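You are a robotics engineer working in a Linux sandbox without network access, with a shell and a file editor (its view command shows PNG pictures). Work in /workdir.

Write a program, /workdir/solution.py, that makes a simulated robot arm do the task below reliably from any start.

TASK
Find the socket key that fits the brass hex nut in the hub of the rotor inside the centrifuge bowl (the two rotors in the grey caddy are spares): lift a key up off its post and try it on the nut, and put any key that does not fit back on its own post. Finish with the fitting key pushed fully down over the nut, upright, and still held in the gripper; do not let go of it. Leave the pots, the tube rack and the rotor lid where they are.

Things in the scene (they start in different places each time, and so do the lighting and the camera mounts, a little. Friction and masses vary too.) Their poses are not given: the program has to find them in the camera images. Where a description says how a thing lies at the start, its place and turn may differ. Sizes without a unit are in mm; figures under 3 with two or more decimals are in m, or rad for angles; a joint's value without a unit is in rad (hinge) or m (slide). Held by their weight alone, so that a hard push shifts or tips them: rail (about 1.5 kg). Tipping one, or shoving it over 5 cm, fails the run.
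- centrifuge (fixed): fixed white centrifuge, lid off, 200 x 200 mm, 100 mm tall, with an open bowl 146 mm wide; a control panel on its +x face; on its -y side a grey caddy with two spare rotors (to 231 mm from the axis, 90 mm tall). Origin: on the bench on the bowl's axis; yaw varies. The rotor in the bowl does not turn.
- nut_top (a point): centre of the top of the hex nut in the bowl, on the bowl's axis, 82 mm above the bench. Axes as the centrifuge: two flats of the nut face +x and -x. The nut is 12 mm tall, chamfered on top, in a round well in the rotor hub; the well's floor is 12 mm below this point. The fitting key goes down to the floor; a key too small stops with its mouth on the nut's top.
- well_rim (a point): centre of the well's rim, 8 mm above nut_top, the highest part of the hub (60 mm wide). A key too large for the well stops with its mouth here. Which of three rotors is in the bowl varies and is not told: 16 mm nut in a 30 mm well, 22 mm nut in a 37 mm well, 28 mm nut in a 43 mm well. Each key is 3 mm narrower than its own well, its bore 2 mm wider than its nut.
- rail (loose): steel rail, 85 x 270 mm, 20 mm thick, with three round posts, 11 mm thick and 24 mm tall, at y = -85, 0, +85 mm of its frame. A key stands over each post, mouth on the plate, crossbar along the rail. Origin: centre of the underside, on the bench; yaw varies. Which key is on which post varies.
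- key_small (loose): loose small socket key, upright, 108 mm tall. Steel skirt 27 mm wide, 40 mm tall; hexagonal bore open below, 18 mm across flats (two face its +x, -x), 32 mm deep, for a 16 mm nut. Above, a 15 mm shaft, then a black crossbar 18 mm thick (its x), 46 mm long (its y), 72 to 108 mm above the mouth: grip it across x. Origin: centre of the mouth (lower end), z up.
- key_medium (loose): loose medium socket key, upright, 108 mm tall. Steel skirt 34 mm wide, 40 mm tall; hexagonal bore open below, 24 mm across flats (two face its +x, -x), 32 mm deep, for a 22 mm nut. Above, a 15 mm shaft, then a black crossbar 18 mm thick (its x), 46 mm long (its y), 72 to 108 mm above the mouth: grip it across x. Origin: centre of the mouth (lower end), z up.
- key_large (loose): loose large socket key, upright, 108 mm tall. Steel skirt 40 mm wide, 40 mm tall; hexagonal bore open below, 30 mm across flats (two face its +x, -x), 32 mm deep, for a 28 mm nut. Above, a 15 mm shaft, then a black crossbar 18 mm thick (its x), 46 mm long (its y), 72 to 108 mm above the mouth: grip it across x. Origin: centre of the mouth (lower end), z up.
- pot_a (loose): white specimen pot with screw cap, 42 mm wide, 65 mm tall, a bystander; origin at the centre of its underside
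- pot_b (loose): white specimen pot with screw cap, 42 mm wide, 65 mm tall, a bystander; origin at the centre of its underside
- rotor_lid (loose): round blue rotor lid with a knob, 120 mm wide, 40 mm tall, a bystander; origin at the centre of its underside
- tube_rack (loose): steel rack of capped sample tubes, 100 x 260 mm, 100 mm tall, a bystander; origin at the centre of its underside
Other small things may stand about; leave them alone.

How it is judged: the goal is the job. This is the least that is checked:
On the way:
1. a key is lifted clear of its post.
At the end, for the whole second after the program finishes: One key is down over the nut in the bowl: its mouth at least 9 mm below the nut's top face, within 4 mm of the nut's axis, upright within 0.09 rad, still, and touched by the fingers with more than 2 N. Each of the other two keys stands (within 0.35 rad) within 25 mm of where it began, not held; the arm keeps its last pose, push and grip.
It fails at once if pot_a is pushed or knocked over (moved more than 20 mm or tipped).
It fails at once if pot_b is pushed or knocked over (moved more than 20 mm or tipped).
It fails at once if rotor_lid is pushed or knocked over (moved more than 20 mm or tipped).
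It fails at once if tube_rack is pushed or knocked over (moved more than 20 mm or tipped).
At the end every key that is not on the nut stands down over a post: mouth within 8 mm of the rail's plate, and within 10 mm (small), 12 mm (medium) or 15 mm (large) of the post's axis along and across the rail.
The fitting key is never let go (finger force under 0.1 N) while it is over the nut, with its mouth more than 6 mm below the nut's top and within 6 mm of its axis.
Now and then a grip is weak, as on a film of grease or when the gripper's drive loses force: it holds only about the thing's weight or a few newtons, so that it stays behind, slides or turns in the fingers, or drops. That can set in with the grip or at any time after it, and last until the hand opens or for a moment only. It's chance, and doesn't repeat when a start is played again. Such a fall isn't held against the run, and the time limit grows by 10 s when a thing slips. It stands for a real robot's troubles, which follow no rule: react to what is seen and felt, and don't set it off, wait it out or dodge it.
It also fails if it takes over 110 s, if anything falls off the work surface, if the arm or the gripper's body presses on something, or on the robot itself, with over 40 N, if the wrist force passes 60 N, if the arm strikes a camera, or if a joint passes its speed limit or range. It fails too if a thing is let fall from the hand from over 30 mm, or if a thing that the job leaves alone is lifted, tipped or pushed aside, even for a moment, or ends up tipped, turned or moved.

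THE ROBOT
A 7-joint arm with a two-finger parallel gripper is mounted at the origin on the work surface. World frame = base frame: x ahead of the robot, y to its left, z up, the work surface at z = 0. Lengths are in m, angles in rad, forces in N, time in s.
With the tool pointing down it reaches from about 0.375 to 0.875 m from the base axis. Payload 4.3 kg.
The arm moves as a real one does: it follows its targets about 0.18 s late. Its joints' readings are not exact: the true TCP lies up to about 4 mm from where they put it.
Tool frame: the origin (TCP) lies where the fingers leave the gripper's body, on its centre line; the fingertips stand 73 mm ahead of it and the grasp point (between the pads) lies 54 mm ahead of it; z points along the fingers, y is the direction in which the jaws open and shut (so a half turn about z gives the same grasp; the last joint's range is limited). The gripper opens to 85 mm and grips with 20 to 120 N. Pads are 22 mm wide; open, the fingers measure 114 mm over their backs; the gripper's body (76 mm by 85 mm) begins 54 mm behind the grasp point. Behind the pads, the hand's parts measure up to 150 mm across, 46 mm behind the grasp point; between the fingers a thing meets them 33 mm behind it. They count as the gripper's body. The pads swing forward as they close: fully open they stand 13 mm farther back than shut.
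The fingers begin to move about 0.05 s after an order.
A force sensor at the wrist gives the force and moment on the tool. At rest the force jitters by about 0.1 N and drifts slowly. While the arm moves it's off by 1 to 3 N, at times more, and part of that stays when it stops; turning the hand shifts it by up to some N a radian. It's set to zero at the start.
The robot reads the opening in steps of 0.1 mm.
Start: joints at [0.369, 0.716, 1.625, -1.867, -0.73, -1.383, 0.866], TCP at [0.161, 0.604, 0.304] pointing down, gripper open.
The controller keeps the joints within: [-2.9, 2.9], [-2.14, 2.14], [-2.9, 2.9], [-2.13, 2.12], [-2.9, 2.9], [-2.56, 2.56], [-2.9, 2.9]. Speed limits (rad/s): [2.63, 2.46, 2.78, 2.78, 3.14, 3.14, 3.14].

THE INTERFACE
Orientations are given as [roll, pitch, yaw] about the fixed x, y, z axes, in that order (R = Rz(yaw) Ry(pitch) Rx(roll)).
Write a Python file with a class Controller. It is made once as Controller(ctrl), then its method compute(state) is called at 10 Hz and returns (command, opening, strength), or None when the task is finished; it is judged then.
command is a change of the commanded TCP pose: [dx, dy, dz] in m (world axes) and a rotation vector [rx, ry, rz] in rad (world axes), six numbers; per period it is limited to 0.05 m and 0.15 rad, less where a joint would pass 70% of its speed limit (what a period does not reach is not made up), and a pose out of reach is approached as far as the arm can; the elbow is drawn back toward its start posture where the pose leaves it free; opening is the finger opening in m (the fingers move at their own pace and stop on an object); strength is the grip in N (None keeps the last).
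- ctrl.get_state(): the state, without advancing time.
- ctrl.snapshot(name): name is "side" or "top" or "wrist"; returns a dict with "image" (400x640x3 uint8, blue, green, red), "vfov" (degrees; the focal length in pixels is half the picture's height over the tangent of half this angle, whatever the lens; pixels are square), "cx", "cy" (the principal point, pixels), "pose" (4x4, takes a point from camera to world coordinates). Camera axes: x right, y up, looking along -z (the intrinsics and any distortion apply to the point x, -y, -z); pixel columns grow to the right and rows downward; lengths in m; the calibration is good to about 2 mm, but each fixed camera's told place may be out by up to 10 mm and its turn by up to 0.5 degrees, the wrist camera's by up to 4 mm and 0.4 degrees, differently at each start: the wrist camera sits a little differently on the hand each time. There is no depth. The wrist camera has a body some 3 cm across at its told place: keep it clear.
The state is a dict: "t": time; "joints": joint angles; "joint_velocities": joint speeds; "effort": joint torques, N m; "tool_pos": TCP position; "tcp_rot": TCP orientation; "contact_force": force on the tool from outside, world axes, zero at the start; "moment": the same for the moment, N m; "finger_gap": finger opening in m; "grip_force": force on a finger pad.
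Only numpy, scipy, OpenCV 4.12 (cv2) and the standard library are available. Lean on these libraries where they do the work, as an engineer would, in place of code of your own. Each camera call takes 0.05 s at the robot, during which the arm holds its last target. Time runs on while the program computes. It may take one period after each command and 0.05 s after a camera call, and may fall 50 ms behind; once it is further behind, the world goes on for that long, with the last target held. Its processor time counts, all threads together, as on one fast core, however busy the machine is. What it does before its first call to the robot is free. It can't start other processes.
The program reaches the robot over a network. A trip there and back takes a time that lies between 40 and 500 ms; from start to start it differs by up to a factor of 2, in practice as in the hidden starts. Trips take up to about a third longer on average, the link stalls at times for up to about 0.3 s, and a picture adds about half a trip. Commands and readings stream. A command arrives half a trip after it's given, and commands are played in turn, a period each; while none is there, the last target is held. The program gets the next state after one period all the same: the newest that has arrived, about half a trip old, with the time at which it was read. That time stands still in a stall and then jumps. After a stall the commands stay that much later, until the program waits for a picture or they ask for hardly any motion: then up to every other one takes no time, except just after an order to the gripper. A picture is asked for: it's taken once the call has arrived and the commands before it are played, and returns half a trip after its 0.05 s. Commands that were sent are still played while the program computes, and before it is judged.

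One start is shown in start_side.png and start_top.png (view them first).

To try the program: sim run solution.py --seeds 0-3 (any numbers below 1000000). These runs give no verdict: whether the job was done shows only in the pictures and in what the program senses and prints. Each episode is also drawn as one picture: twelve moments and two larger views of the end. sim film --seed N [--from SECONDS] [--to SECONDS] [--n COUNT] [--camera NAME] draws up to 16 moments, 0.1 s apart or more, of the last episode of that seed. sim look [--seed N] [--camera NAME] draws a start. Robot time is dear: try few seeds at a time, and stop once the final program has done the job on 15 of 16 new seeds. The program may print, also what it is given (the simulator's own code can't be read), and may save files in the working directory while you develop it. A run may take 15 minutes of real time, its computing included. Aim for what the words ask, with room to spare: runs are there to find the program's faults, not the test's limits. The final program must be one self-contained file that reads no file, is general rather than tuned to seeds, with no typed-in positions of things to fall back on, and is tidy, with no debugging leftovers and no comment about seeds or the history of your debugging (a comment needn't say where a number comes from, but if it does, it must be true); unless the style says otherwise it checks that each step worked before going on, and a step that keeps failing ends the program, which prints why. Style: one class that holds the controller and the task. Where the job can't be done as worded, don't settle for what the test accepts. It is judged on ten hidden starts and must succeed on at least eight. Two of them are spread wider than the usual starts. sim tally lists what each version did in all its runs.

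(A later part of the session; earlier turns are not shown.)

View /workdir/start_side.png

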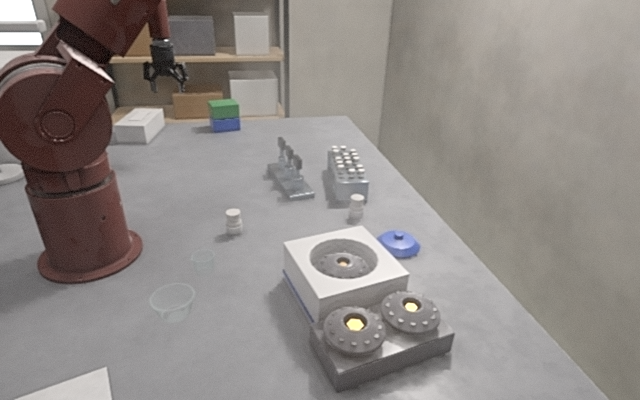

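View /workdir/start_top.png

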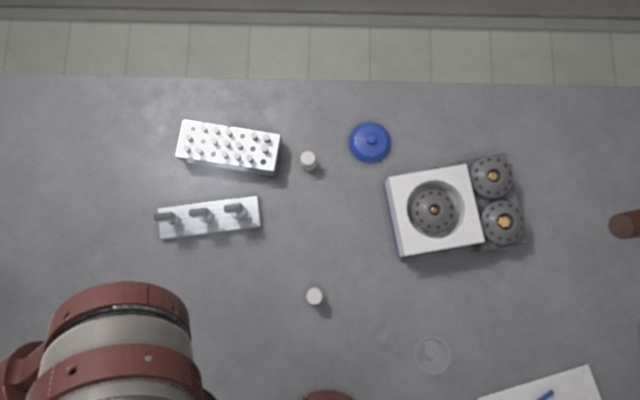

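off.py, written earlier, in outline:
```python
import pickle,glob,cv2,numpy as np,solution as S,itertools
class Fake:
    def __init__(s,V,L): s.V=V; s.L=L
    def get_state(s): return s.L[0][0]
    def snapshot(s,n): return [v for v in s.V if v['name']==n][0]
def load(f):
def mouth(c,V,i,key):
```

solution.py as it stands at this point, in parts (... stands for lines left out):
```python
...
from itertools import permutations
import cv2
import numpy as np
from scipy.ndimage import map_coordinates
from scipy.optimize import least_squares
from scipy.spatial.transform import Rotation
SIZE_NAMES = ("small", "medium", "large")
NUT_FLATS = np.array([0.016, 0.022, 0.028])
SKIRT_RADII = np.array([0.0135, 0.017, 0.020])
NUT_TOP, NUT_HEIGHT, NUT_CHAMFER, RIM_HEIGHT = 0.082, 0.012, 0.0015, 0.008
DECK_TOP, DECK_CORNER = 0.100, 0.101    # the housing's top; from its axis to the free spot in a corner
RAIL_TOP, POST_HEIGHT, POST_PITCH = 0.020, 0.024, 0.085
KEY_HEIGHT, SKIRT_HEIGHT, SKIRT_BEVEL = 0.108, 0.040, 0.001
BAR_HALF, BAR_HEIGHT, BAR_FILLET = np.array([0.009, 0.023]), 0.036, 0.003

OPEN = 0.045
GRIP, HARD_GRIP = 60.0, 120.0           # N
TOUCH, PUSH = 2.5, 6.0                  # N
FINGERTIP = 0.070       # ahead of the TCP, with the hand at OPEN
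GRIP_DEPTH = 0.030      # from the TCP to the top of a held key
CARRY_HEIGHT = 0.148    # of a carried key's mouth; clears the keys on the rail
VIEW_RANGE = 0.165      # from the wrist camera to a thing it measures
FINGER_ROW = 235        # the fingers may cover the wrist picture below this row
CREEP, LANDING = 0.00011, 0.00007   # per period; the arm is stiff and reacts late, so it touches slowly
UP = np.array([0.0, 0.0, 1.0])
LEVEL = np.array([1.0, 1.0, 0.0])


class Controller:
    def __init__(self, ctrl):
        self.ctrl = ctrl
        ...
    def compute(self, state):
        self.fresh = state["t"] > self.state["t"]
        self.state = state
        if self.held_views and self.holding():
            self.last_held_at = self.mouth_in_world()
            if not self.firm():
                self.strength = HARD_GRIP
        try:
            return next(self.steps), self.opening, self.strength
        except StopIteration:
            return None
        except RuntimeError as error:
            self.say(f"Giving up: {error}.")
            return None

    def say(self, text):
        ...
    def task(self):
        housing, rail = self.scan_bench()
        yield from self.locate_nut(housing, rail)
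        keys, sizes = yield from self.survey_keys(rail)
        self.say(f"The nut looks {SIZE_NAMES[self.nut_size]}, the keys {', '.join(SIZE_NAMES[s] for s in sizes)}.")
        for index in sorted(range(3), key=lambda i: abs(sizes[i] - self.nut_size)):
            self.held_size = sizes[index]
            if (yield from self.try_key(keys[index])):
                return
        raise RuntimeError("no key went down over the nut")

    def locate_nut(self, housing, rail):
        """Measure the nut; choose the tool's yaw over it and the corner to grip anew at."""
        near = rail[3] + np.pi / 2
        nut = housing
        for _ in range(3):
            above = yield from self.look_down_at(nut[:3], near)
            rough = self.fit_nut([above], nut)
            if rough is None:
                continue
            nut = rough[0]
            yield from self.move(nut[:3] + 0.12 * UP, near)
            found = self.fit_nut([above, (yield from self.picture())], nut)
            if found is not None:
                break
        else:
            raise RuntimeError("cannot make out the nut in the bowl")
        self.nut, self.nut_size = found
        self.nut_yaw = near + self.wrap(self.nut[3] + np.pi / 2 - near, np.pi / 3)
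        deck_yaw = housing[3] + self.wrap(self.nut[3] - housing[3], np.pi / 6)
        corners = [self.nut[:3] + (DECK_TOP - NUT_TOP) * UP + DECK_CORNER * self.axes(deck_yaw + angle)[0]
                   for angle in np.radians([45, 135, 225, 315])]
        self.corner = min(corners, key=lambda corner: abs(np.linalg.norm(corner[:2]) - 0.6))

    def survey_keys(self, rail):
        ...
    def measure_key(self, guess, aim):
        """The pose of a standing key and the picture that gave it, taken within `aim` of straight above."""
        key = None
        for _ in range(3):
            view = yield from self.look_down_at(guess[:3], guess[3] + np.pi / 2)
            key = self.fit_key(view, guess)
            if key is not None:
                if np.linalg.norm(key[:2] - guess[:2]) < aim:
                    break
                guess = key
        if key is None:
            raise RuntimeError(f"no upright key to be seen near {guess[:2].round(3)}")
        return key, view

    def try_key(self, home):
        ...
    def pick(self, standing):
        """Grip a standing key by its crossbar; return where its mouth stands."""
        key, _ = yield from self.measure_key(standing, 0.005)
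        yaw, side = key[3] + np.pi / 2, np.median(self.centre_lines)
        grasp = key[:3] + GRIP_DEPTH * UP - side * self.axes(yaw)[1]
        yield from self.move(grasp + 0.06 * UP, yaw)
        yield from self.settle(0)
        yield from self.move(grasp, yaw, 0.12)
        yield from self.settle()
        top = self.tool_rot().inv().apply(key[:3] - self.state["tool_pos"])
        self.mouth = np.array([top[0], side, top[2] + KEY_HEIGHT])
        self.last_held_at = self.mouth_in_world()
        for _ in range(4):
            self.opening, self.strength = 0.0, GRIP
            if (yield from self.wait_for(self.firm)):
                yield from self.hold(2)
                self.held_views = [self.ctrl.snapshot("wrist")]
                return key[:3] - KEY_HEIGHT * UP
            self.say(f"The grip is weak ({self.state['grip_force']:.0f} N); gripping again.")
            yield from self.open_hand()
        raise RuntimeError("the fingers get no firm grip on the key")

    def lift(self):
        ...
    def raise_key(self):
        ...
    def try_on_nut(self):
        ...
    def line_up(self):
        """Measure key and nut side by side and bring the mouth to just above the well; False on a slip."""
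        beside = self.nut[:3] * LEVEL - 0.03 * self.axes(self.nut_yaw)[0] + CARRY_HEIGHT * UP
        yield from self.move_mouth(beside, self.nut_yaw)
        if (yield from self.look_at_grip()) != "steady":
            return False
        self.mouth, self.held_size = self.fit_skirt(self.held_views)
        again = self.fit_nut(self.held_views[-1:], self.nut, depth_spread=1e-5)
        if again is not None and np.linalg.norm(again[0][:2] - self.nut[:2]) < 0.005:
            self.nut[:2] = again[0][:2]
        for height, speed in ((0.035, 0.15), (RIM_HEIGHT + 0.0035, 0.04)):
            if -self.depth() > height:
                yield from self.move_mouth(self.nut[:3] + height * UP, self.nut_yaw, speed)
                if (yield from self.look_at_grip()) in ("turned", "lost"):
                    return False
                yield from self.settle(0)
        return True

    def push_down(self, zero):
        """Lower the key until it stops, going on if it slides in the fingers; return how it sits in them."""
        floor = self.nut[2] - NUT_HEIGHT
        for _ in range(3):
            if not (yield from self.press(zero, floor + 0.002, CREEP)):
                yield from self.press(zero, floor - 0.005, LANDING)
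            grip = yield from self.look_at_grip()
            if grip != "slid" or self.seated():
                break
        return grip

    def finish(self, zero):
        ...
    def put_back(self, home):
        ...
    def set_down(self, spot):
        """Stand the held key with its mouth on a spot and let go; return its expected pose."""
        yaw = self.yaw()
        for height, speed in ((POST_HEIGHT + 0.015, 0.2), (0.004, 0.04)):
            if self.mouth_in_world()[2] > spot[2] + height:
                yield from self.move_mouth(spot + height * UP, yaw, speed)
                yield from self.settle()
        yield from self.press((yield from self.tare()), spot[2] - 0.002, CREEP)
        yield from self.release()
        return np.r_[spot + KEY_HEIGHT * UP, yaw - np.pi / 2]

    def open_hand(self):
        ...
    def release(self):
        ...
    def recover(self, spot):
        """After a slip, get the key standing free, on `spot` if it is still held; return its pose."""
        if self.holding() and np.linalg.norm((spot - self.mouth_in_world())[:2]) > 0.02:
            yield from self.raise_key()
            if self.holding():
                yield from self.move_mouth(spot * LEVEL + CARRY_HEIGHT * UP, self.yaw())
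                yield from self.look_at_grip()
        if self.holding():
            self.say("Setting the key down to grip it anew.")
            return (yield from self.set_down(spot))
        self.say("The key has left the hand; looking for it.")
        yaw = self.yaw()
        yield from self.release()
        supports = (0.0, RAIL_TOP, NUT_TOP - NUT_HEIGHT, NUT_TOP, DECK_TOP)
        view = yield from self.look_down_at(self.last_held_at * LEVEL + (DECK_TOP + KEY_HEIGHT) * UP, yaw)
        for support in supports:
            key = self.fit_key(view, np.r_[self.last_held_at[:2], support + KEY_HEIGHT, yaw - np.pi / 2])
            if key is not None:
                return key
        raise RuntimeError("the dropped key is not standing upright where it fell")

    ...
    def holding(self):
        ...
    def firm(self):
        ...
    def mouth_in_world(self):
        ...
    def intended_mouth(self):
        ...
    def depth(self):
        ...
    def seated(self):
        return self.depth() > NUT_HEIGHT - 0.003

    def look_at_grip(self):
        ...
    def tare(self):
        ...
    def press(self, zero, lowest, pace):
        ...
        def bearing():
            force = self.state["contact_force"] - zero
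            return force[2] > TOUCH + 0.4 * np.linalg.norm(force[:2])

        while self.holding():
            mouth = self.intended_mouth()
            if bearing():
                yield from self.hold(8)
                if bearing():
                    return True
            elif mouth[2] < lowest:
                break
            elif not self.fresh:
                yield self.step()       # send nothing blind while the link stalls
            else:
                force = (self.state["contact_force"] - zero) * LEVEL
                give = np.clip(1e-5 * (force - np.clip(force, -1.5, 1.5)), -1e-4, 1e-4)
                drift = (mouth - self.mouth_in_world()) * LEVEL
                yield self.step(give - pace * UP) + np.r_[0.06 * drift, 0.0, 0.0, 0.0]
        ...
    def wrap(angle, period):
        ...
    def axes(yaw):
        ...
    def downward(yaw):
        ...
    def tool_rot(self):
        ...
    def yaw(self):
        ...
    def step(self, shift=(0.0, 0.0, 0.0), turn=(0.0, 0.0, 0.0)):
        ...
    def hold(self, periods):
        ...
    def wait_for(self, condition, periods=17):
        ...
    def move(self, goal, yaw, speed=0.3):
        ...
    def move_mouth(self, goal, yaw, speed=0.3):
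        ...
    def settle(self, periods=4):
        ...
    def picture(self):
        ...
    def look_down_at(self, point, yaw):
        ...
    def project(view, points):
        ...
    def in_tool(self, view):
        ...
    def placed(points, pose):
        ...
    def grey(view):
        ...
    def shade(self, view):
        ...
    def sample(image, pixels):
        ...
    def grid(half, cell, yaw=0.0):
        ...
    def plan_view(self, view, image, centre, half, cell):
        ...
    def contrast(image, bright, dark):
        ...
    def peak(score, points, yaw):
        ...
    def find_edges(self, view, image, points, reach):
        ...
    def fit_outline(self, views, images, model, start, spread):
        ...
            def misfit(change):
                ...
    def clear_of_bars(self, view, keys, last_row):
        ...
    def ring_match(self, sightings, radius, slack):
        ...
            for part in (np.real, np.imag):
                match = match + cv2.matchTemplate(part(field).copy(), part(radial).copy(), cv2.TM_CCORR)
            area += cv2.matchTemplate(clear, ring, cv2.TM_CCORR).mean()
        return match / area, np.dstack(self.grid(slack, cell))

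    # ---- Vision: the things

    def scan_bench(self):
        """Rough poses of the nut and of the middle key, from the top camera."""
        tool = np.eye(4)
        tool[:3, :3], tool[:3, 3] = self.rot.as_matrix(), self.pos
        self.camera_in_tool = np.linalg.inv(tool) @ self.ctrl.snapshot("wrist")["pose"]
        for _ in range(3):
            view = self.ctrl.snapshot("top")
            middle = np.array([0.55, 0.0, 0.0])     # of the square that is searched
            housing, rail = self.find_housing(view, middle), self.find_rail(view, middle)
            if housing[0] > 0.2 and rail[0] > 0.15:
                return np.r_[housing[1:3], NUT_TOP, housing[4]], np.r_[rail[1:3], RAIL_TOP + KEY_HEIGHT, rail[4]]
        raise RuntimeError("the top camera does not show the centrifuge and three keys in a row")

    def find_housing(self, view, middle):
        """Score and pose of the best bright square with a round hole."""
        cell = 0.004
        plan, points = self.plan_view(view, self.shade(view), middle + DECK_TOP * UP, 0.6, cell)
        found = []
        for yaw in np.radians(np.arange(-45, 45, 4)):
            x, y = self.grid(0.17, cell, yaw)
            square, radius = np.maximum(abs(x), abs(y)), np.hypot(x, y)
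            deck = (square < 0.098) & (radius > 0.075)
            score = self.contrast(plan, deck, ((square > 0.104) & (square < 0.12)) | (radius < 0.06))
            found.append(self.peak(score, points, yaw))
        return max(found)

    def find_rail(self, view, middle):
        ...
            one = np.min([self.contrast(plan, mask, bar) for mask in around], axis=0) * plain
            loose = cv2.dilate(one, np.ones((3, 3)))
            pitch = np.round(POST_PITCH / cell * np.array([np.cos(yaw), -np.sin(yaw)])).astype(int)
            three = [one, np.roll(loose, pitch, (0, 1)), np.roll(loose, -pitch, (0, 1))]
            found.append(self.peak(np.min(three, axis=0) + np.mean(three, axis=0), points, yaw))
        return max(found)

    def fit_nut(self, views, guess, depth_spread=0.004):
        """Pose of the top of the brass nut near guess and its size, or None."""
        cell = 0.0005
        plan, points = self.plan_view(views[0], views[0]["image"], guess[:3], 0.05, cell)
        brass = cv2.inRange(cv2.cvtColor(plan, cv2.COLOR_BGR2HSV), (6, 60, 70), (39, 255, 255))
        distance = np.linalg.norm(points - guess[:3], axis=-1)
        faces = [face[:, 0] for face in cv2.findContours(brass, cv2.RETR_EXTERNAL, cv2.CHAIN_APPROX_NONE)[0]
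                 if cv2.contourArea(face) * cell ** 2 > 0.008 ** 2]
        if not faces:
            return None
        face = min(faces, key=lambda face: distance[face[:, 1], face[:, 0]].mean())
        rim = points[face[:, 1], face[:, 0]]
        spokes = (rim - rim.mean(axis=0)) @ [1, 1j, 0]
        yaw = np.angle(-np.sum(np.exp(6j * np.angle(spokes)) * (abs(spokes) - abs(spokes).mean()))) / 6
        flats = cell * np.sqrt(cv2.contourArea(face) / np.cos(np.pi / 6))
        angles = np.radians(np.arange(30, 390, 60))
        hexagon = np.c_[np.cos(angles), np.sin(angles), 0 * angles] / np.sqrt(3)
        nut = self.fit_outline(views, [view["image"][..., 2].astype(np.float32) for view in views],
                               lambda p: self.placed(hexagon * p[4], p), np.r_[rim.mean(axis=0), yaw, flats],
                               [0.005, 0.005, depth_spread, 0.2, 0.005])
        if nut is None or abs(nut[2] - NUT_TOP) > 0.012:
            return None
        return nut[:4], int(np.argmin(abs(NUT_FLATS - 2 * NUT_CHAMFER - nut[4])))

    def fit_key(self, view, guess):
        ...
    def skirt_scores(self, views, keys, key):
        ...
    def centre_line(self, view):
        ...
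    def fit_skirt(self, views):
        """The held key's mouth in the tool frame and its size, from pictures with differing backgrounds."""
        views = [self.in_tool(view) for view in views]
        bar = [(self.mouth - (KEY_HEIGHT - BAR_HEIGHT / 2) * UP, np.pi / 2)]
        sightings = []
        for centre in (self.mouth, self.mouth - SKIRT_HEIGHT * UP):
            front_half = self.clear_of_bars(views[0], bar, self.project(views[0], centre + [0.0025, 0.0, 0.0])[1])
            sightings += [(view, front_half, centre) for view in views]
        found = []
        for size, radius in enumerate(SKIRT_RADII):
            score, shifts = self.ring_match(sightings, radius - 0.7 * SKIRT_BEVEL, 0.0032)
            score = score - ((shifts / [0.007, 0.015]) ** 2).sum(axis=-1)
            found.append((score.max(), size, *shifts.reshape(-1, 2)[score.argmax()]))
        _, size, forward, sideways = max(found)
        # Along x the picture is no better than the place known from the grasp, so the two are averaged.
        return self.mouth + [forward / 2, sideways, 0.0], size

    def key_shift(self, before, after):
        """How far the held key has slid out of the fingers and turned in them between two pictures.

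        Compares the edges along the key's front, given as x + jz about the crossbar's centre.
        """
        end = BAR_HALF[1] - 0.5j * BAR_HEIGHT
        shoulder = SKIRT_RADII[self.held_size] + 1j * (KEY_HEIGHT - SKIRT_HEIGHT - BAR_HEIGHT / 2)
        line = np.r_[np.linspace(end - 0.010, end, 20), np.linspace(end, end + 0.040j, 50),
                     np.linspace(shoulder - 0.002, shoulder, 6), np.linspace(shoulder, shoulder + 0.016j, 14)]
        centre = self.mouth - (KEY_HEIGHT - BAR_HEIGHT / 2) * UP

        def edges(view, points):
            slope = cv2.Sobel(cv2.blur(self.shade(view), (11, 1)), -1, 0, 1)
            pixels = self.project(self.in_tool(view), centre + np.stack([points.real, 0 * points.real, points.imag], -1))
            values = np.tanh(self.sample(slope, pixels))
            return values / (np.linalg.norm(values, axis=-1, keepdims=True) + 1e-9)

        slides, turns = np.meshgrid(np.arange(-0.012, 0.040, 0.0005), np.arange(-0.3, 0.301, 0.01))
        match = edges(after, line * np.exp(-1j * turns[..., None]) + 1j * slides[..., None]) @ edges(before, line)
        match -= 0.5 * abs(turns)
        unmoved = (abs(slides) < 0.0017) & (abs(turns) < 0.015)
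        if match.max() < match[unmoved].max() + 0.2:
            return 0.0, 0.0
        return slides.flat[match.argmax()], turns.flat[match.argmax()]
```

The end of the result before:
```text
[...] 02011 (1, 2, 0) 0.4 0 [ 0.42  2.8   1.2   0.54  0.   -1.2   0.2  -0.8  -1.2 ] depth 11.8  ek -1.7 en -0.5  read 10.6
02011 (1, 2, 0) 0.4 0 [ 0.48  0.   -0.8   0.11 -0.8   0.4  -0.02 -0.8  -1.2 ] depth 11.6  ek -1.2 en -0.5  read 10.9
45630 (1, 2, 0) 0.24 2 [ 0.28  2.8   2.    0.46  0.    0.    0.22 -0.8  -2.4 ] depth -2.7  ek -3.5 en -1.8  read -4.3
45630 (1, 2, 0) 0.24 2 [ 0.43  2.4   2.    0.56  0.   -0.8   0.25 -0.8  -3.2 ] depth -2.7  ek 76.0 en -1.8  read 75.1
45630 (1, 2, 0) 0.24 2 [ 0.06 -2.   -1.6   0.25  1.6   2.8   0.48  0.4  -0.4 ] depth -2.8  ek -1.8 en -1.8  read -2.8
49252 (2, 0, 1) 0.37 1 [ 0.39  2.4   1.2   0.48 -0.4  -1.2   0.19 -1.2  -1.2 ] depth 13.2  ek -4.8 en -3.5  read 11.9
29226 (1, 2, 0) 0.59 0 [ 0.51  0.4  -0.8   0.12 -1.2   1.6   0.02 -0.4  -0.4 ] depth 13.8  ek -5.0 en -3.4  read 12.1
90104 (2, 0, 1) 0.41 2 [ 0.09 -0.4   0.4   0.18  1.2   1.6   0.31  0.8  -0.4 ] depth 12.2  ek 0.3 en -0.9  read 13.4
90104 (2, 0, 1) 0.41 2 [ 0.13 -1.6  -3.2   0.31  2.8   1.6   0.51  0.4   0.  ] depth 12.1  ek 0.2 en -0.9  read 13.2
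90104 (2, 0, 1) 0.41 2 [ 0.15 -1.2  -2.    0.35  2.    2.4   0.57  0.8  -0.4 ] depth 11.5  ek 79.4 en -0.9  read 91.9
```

```bash
cd /workdir; python3 - <<'E'
s=open('solution.py').read()
def rep(a,b):
    global s
    assert s.count(a)==1,a
    s=s.replace(a,b)
rep("60.0, 120.0 ","60.0, 100.0 ")
rep('''CREEP, LANDING = 0.00011, 0.00007   # per period; the arm is stiff and reacts late, so it touches slowly
''','''# Paces per period. The arm is stiff and reacts late, so it must be slow wherever it may touch.
GLIDE, CREEP, LANDING = 0.00022, 0.00011, 0.00008
# The way down: heights of the mouth over the nut's top, each with the pace at which it is reached.
DESCENT = ((RIM_HEIGHT - 0.003, CREEP), (0.002, GLIDE), (-0.004, CREEP),
           (0.002 - NUT_HEIGHT, GLIDE), (-0.005 - NUT_HEIGHT, LANDING))
''')
rep('''            if not self.firm():
                self.strength''','''            if not self.firm() and not self.seated():
                self.strength''')
rep('''            self.held_size = sizes[index]
            if (yield from self.try_key(keys[index])):
''','''            self.held_size, home = sizes[index], keys[index]
            home[2] = self.nut[2] - NUT_TOP + RAIL_TOP + KEY_HEIGHT
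            if (yield from self.try_key(home)):
''')
rep('''        key, _ = yield from self.measure_key(standing, 0.005)
''','''        key, _ = yield from self.measure_key(standing, 0.005)
        key[2] = (key[2] + standing[2]) / 2     # the seen and the expected height are about equally good
''')
rep('''        yield from self.settle()
        top = self.tool_rot().inv().apply(key[:3] - self.state["tool_pos"])
        self.mouth = np.array([top[0], side, top[2] + KEY_HEIGHT])
        self.last_held_at = self.mouth_in_world()
''','''        yield from self.settle()
''')
rep('''                yield from self.hold(2)
                self.held_views''','''                top = self.tool_rot().inv().apply(key[:3] - self.state["tool_pos"])
                self.mouth = np.array([top[0], side, top[2] + KEY_HEIGHT])
                self.last_held_at = self.mouth_in_world()
                self.held_views''')
rep("(RIM_HEIGHT + 0.0035, 0.04)","(RIM_HEIGHT + 0.003, 0.04)")
rep('''        floor = self.nut[2] - NUT_HEIGHT
        for _ in range(3):
            if not (yield from self.press(zero, floor + 0.002, CREEP)):
                yield from self.press(zero, floor - 0.005, LANDING)
''','''        for _ in range(3):
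            for height, pace in DESCENT:
                if (yield from self.press(zero, self.nut[2] + height, pace)):
                    break
''')
rep('''                yield self.step(give - pace * UP) +''','''                if self.strength == HARD_GRIP:      # the grip has faltered, so the key may hang lower than believed
                    pace = min(pace, CREEP)
                yield self.step(give - pace * UP) +''')
rep("return self.depth() > NUT_HEIGHT - 0.003","return self.depth() > NUT_HEIGHT - 0.0025 and np.linalg.norm((self.mouth_in_world() - self.nut[:3])[:2]) < 0.01")
rep('''        for height, speed in ((POST_HEIGHT + 0.015, 0.2), (0.004, 0.04)):''','''        for height, speed in ((POST_HEIGHT + 0.015, 0.2), (0.003, 0.05)):''')
rep('''                yield from self.settle()
        yield from self.press((yield from self.tare()), spot[2] - 0.002, CREEP)''','''                yield from self.settle(0)
        yield from self.press((yield from self.tare()), spot[2] + 0.001, CREEP)''')
rep('''        yield from self.settle()
        readings = []''','''        yield from self.settle(2)
        readings = []''')
a=s.index("            score, shifts = self.ring_match(sightings, radius - 0.7"); b=s.index("    def key_shift")
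s=s[:a]+'''            score, shifts = self.ring_match(sightings, radius - SKIRT_BEVEL / 2, 0.0032)
            # A ring of another size can touch the true one, but only from well off the expected centre.
            score = score - ((shifts / [0.007, 0.015]) ** 2).sum(axis=-1) + 0.05 * (size == self.held_size)
            found.append((score.max(), size, *shifts.reshape(-1, 2)[score.argmax()]))
        _, size, forward, sideways = max(found)
        return self.mouth + [forward, sideways, 0.0], size

'''+s[b:]
open('solution.py','w').write(s)
E
cat > f_drop.txt <<'E'

_B0=Controller
class Controller(_B0):
    n=0; ov=None
    def compute(s,st):
        r=_B0.compute(s,st)
        if r and s.ov is not None: return r[0],s.ov,r[2]
        return r
    def raise_key(s):
        s.n+=1
        if s.n==1: s.ov=.024
        yield from _B0.raise_key(s)
        s.ov=None
E
./go 1,2 f_wrong.txt; ./go 3 f_drop.txt
```

```text
seed 1: ran (102.64 s, 1.38 s of it while the program computed)
  peaks (forces smoothed over 0.04 s; joint_speed as a share of its limit): {'wrist_N': 34.08, 'joint_speed': 0.42}
  printed:
    /workdir/d/r_1799223687552792013.pk
    [ 23.0 s] The nut looks small, the keys small, large, medium.
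    [ 46.7 s] The medium key stops 19 mm short.
    [ 46.7 s] Putting the key back on its post.
    [101.0 s] Done: the key is 13 mm down over the nut, pushed with 23 N and gripped with 62 N.
seed 2: ran (103.95 s, 1.36 s of it while the program computed)
  peaks (forces smoothed over 0.04 s; joint_speed as a share of its limit): {'wrist_N': 20.65, 'joint_speed': 0.44}
  printed:
    /workdir/d/r_1799223687528021545.pk
    [ 21.9 s] The nut looks large, the keys large, medium, small.
    [ 51.1 s] The medium key stops 11 mm short.
    [ 51.1 s] Putting the key back on its post.
    [102.4 s] Done: the key is 12 mm down over the nut, pushed with 18 N and gripped with 62 N.
seed 1 drawn, picture: /workdir/pics/film_29_1.png
seed 2 drawn, picture: /workdir/pics/film_29_2.png
2 run
seed 3: ran (80.44 s, 1.27 s of it while the program computed)
  peaks (forces smoothed over 0.04 s; joint_speed as a share of its limit): {'wrist_N': 21.62, 'joint_speed': 0.69}
  printed:
    /workdir/d/r_1799223778363806760.pk
    [ 22.1 s] The nut looks large, the keys large, medium, small.
    [ 35.1 s] The key has left the hand; looking for it.
    [ 78.8 s] Done: the key is 13 mm down over the nut, pushed with 17 N and gripped with 61 N.
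seed 3 drawn, picture: /workdir/pics/film_30_3.png
1 run
```

View /workdir/pics/film_29_2.png

View /workdir/pics/film_30_3.png

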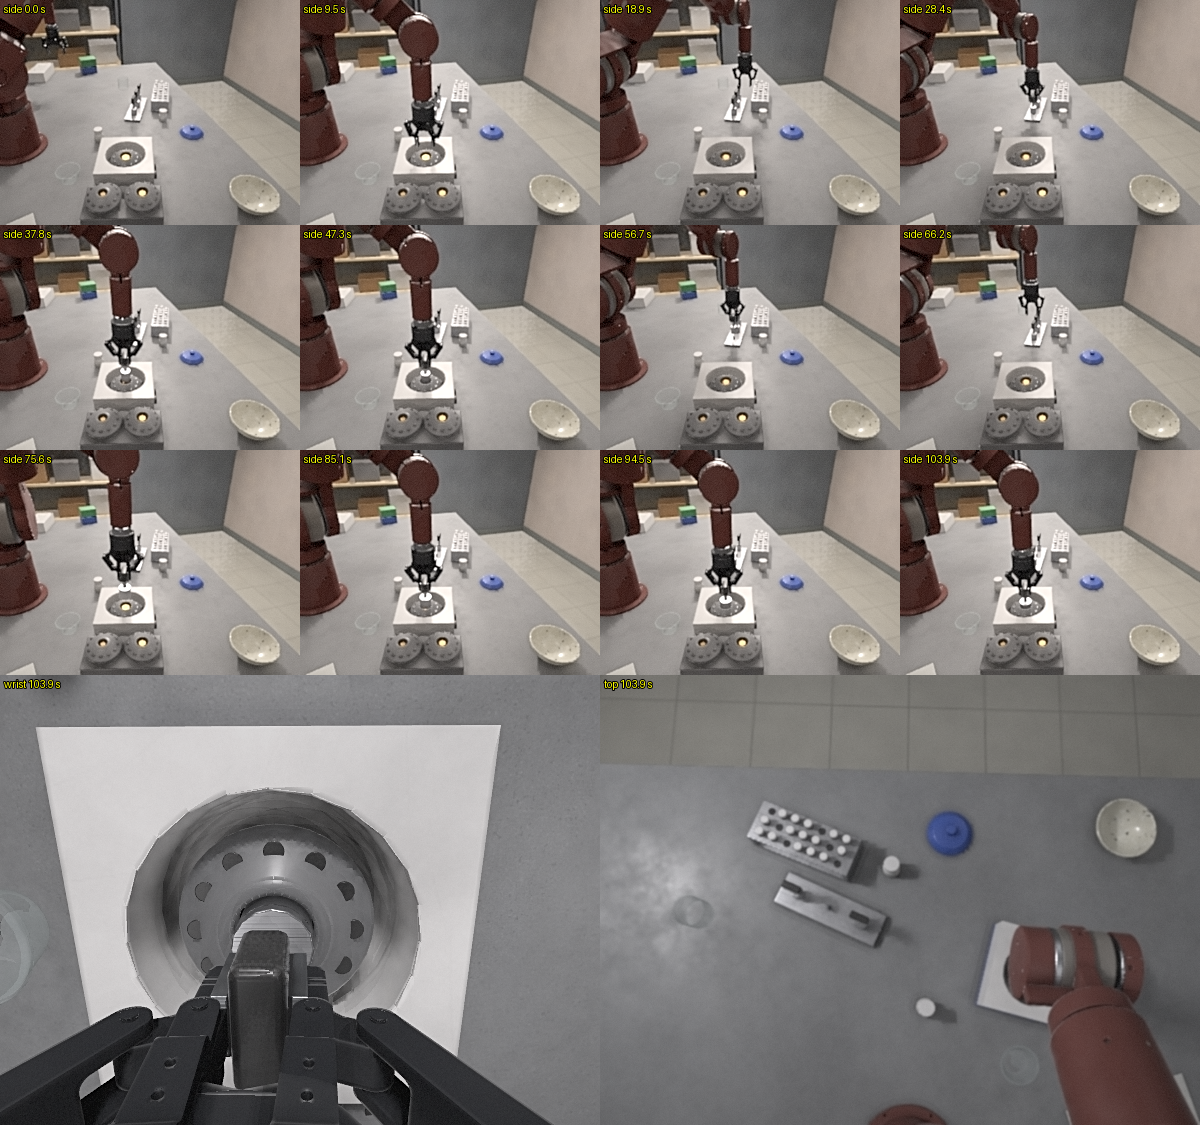

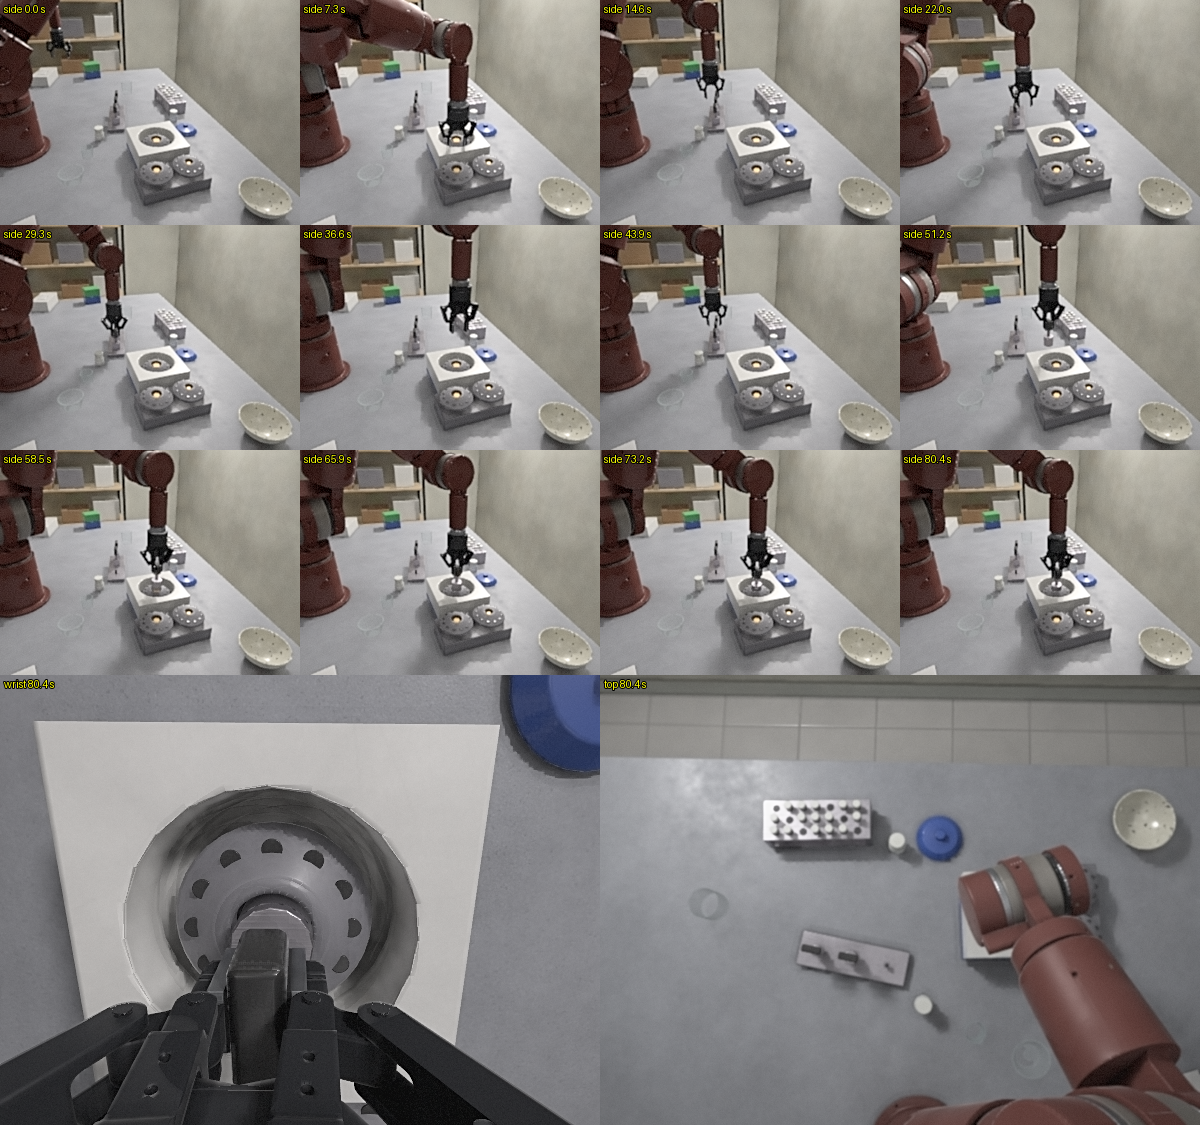

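```bash
cd /workdir; python3 - <<'E'
s=open('solution.py').read()
def rep(a,b):
    global s
    assert s.count(a)==1,a
    s=s.replace(a,b)
rep("self.look_down_at(nut[:3], near)","self.look_down_at(nut[:3] + 0.025 * UP, near)")
rep("supports = (0.0, RAIL_TOP, NUT_TOP","supports = (0.0, RAIL_TOP, RAIL_TOP + POST_HEIGHT, NUT_TOP")
open('solution.py','w').write(s)
E
for s in $(seq 500 547); do sim look --seed $s --camera top; done | awk '{print $2}' > looks.txt; cat > off5.py <<'E'
from off import *
c,V,L,h,r=load(sorted(glob.glob('d/r_*'))[0]); v=dict(V[1]); out=[]; m=np.array([.55,0,0])
for f in open('looks.txt').read().split():
    v['image']=cv2.imread(f); h=c.find_housing(v,m); r=c.find_rail(v,m); im=v['image'].copy()
    for p in [h[1:4]]+[[r[1]-k*np.sin(r[4]),r[2]+k*np.cos(r[4]),r[3]] for k in(-.085,0,.085)]:
        cv2.circle(im,tuple(c.project(v,np.array(p)).round().astype(int).tolist()),3,(0,0,255),-1)
    t=cv2.resize(im[100:340,110:560],None,fx=.71,fy=.71,interpolation=cv2.INTER_AREA); cv2.putText(t,'%d %.2f %.2f'%(500+len(out),h[0],r[0]),(3,14),0,.5,(0,255,255),1); out.append(t)
cv2.imwrite('m.png',np.vstack([np.hstack(out[i:i+6]) for i in range(0,48,6)]))
E
python3 off5.py
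```

View /workdir/m.png

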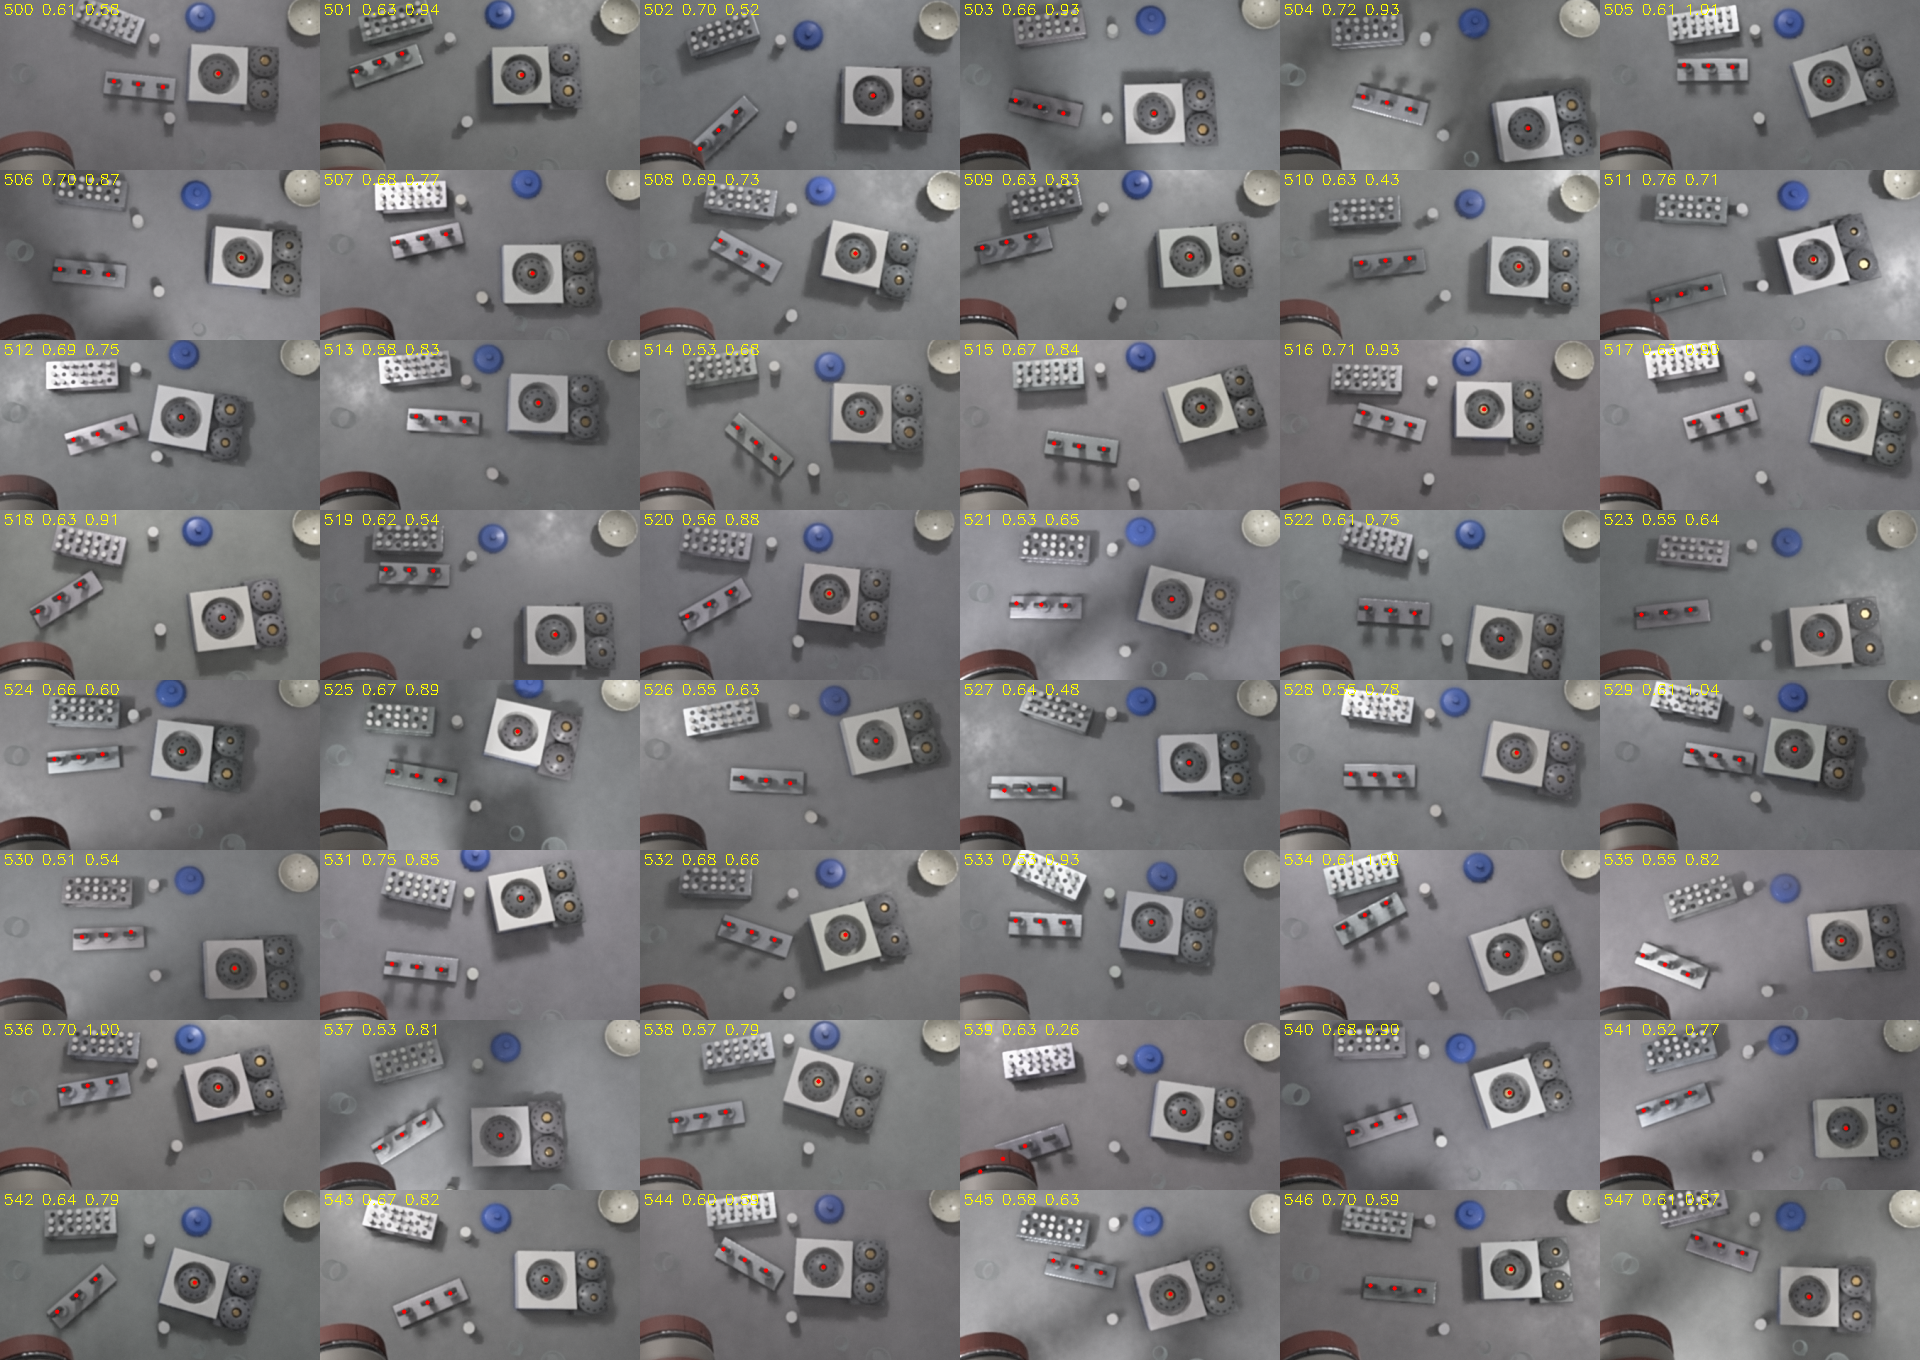

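```bash
cd /workdir; python3 - <<'E'
s=open('solution.py').read()
def rep(a,b):
    global s
    assert s.count(a)==1,a
    s=s.replace(a,b)
rep('''        housing, rail = self.scan_bench()
        yield from self.locate_nut(housing, rail)
        keys, sizes = yield from self.survey_keys(rail)
''','''        self.camera_in_tool = self.camera_mount()
        overview = self.ctrl.snapshot("top")
        yield from self.locate_nut(self.find_housing(overview))
        rail = self.find_rail([overview, self.ctrl.snapshot("top")])    # the arm may hide keys in either
        keys, sizes = yield from self.survey_keys(rail)
''')
rep("def locate_nut(self, housing, rail):","def locate_nut(self, housing):")
rep('''        near = rail[3] + np.pi / 2
''','''        near = np.pi / 2    # keeps the last joint far from its limits
''')
rep("self.nut[:2]) < 0.005:","self.nut[:2]) < 0.008:")
a=s.index("    def scan_bench"); b=s.index("    def fit_nut")
s=s[:a]+'''    def camera_mount(self):
        """The wrist camera's told pose in the tool frame; the arm must be at rest."""
        tool = np.eye(4)
        tool[:3, :3], tool[:3, 3] = self.rot.as_matrix(), self.pos
        return np.linalg.inv(tool) @ self.ctrl.snapshot("wrist")["pose"]

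    def find_housing(self, view):
        """Rough pose of the nut, as the centre of a bright square with a round hole, in a top picture."""
        cell = 0.004
        plan, points = self.plan_view(view, self.shade(view), REACH_CENTRE + DECK_TOP * UP, REACH_HALF, cell)
        found = []
        for yaw in np.radians(np.arange(-45, 45, 4)):
            x, y = self.grid(0.12, cell, yaw)
            square, radius = np.maximum(abs(x), abs(y)), np.hypot(x, y)
            deck = (square < 0.098) & (radius > 0.075)
            score = self.contrast(plan, deck, ((square > 0.104) & (square < 0.12)) | (radius < 0.06))
            found.append(self.peak(score, points, yaw))
        score, x, y, _, yaw = max(found)
        if score < 0.2:
            raise RuntimeError("the top camera does not show the centrifuge")
        return np.array([x, y, NUT_TOP, yaw])

    def find_rail(self, views):
        """Rough pose of the middle key, from the best row of three dark bars in these top pictures."""
        cell, centre = 0.003, REACH_CENTRE + (RAIL_TOP + KEY_HEIGHT - 0.01) * UP
        found = []
        for view in views:
            plan, points = self.plan_view(view, self.shade(view), centre, REACH_HALF, cell)
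            coloured = (cv2.cvtColor(view["image"], cv2.COLOR_BGR2HSV)[..., 1] > 80).astype(np.float32)
            off_the_arm = cv2.blur(self.plan_view(view, coloured, centre, REACH_HALF, cell)[0], (31, 31)) < 0.15
            for yaw in np.radians(np.arange(-90, 90, 4)):
                x, y = self.grid(0.04, cell, yaw)
                bar = (abs(x) < 0.007) & (abs(y) < 0.021)
                around = [(abs(x - side) < 0.006) & (abs(y) < 0.021) for side in (-0.018, 0.018)]
                around.append((abs(x) < 0.007) & (abs(abs(y) - 0.033) < 0.005))
                one = np.min([self.contrast(plan, mask, bar) for mask in around], axis=0) * off_the_arm
                loose = cv2.dilate(one, np.ones((3, 3)))
                pitch = np.round(POST_PITCH / cell * np.array([np.cos(yaw), -np.sin(yaw)])).astype(int)
                three = [one, np.roll(loose, pitch, (0, 1)), np.roll(loose, -pitch, (0, 1))]
                found.append(self.peak(np.min(three, axis=0) + np.mean(three, axis=0), points, yaw))
        score, x, y, _, yaw = max(found)
        if score < 0.15:
            raise RuntimeError("the top camera does not show three keys in a row")
        return np.array([x, y, RAIL_TOP + KEY_HEIGHT, yaw])

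'''+s[b:]
s=s.replace("x, y = self.grid(0.12, cell, yaw)","x, y = self.grid(0.17, cell, yaw)")
rep('''UP = np.array(''','''REACH_CENTRE, REACH_HALF = np.array([0.55, 0.0, 0.0]), 0.6      # the square of bench that is searched
UP = np.array(''')
open('solution.py','w').write(s)
E
mkdir -p d4; mv d/r_* d4; cat > f_p.txt <<'E'

_B0=Controller
class Controller(_B0):
    def find_rail(s,vs):
        r=_B0.find_rail(s,vs); print('rail',r); return r
E
./go 502,539,527,514 f_p.txt
```

```text
seed 502: ran (63.88 s, 2.12 s of it while the program computed)
  peaks (forces smoothed over 0.04 s; joint_speed as a share of its limit): {'wrist_N': 22.63, 'joint_speed': 0.4}
  printed:
    /workdir/d/r_1799224033814766214.pk
    rail [0.376      0.264      0.128      0.80285146]
    [ 22.9 s] The nut looks small, the keys medium, small, large.
    [ 62.4 s] Done: the key is 13 mm down over the nut, pushed with 14 N and gripped with 61 N.
seed 539: ran (66.18 s, 2.05 s of it while the program computed)
  peaks (forces smoothed over 0.04 s; joint_speed as a share of its limit): {'wrist_N': 16.66, 'joint_speed': 0.39}
  printed:
    /workdir/d/r_1799224033622276576.pk
    rail [0.391     0.345     0.128     0.2443461]
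    [ 23.5 s] The nut looks small, the keys medium, large, small.
    [ 64.5 s] Done: the key is 13 mm down over the nut, pushed with 18 N and gripped with 61 N.
seed 527: ran (65.66 s, 2.06 s of it while the program computed)
  peaks (forces smoothed over 0.04 s; joint_speed as a share of its limit): {'wrist_N': 14.5, 'joint_speed': 0.46}
  printed:
    /workdir/d/r_1799224033793653346.pk
    rail [0.451      0.306      0.128      0.03490659]
    [ 24.1 s] The nut looks small, the keys medium, large, small.
    [ 64.1 s] Done: the key is 13 mm down over the nut, pushed with 16 N and gripped with 60 N.
seed 514: ran (68.63 s, 2.09 s of it while the program computed)
  peaks (forces smoothed over 0.04 s; joint_speed as a share of its limit): {'wrist_N': 14.83, 'joint_speed': 0.71}
  printed:
    /workdir/d/r_1799224033620965856.pk
    rail [ 0.472       0.159       0.128      -0.66322512]
    [ 23.7 s] The nut looks medium, the keys small, large, medium.
    [ 67.0 s] Done: the key is 13 mm down over the nut, pushed with 9 N and gripped with 60 N.
seed 502 drawn, picture: /workdir/pics/film_34_502.png
seed 514 drawn, picture: /workdir/pics/film_34_514.png
seed 527 drawn, picture: /workdir/pics/film_34_527.png
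seed 539 drawn, picture: /workdir/pics/film_34_539.png
4 run
```

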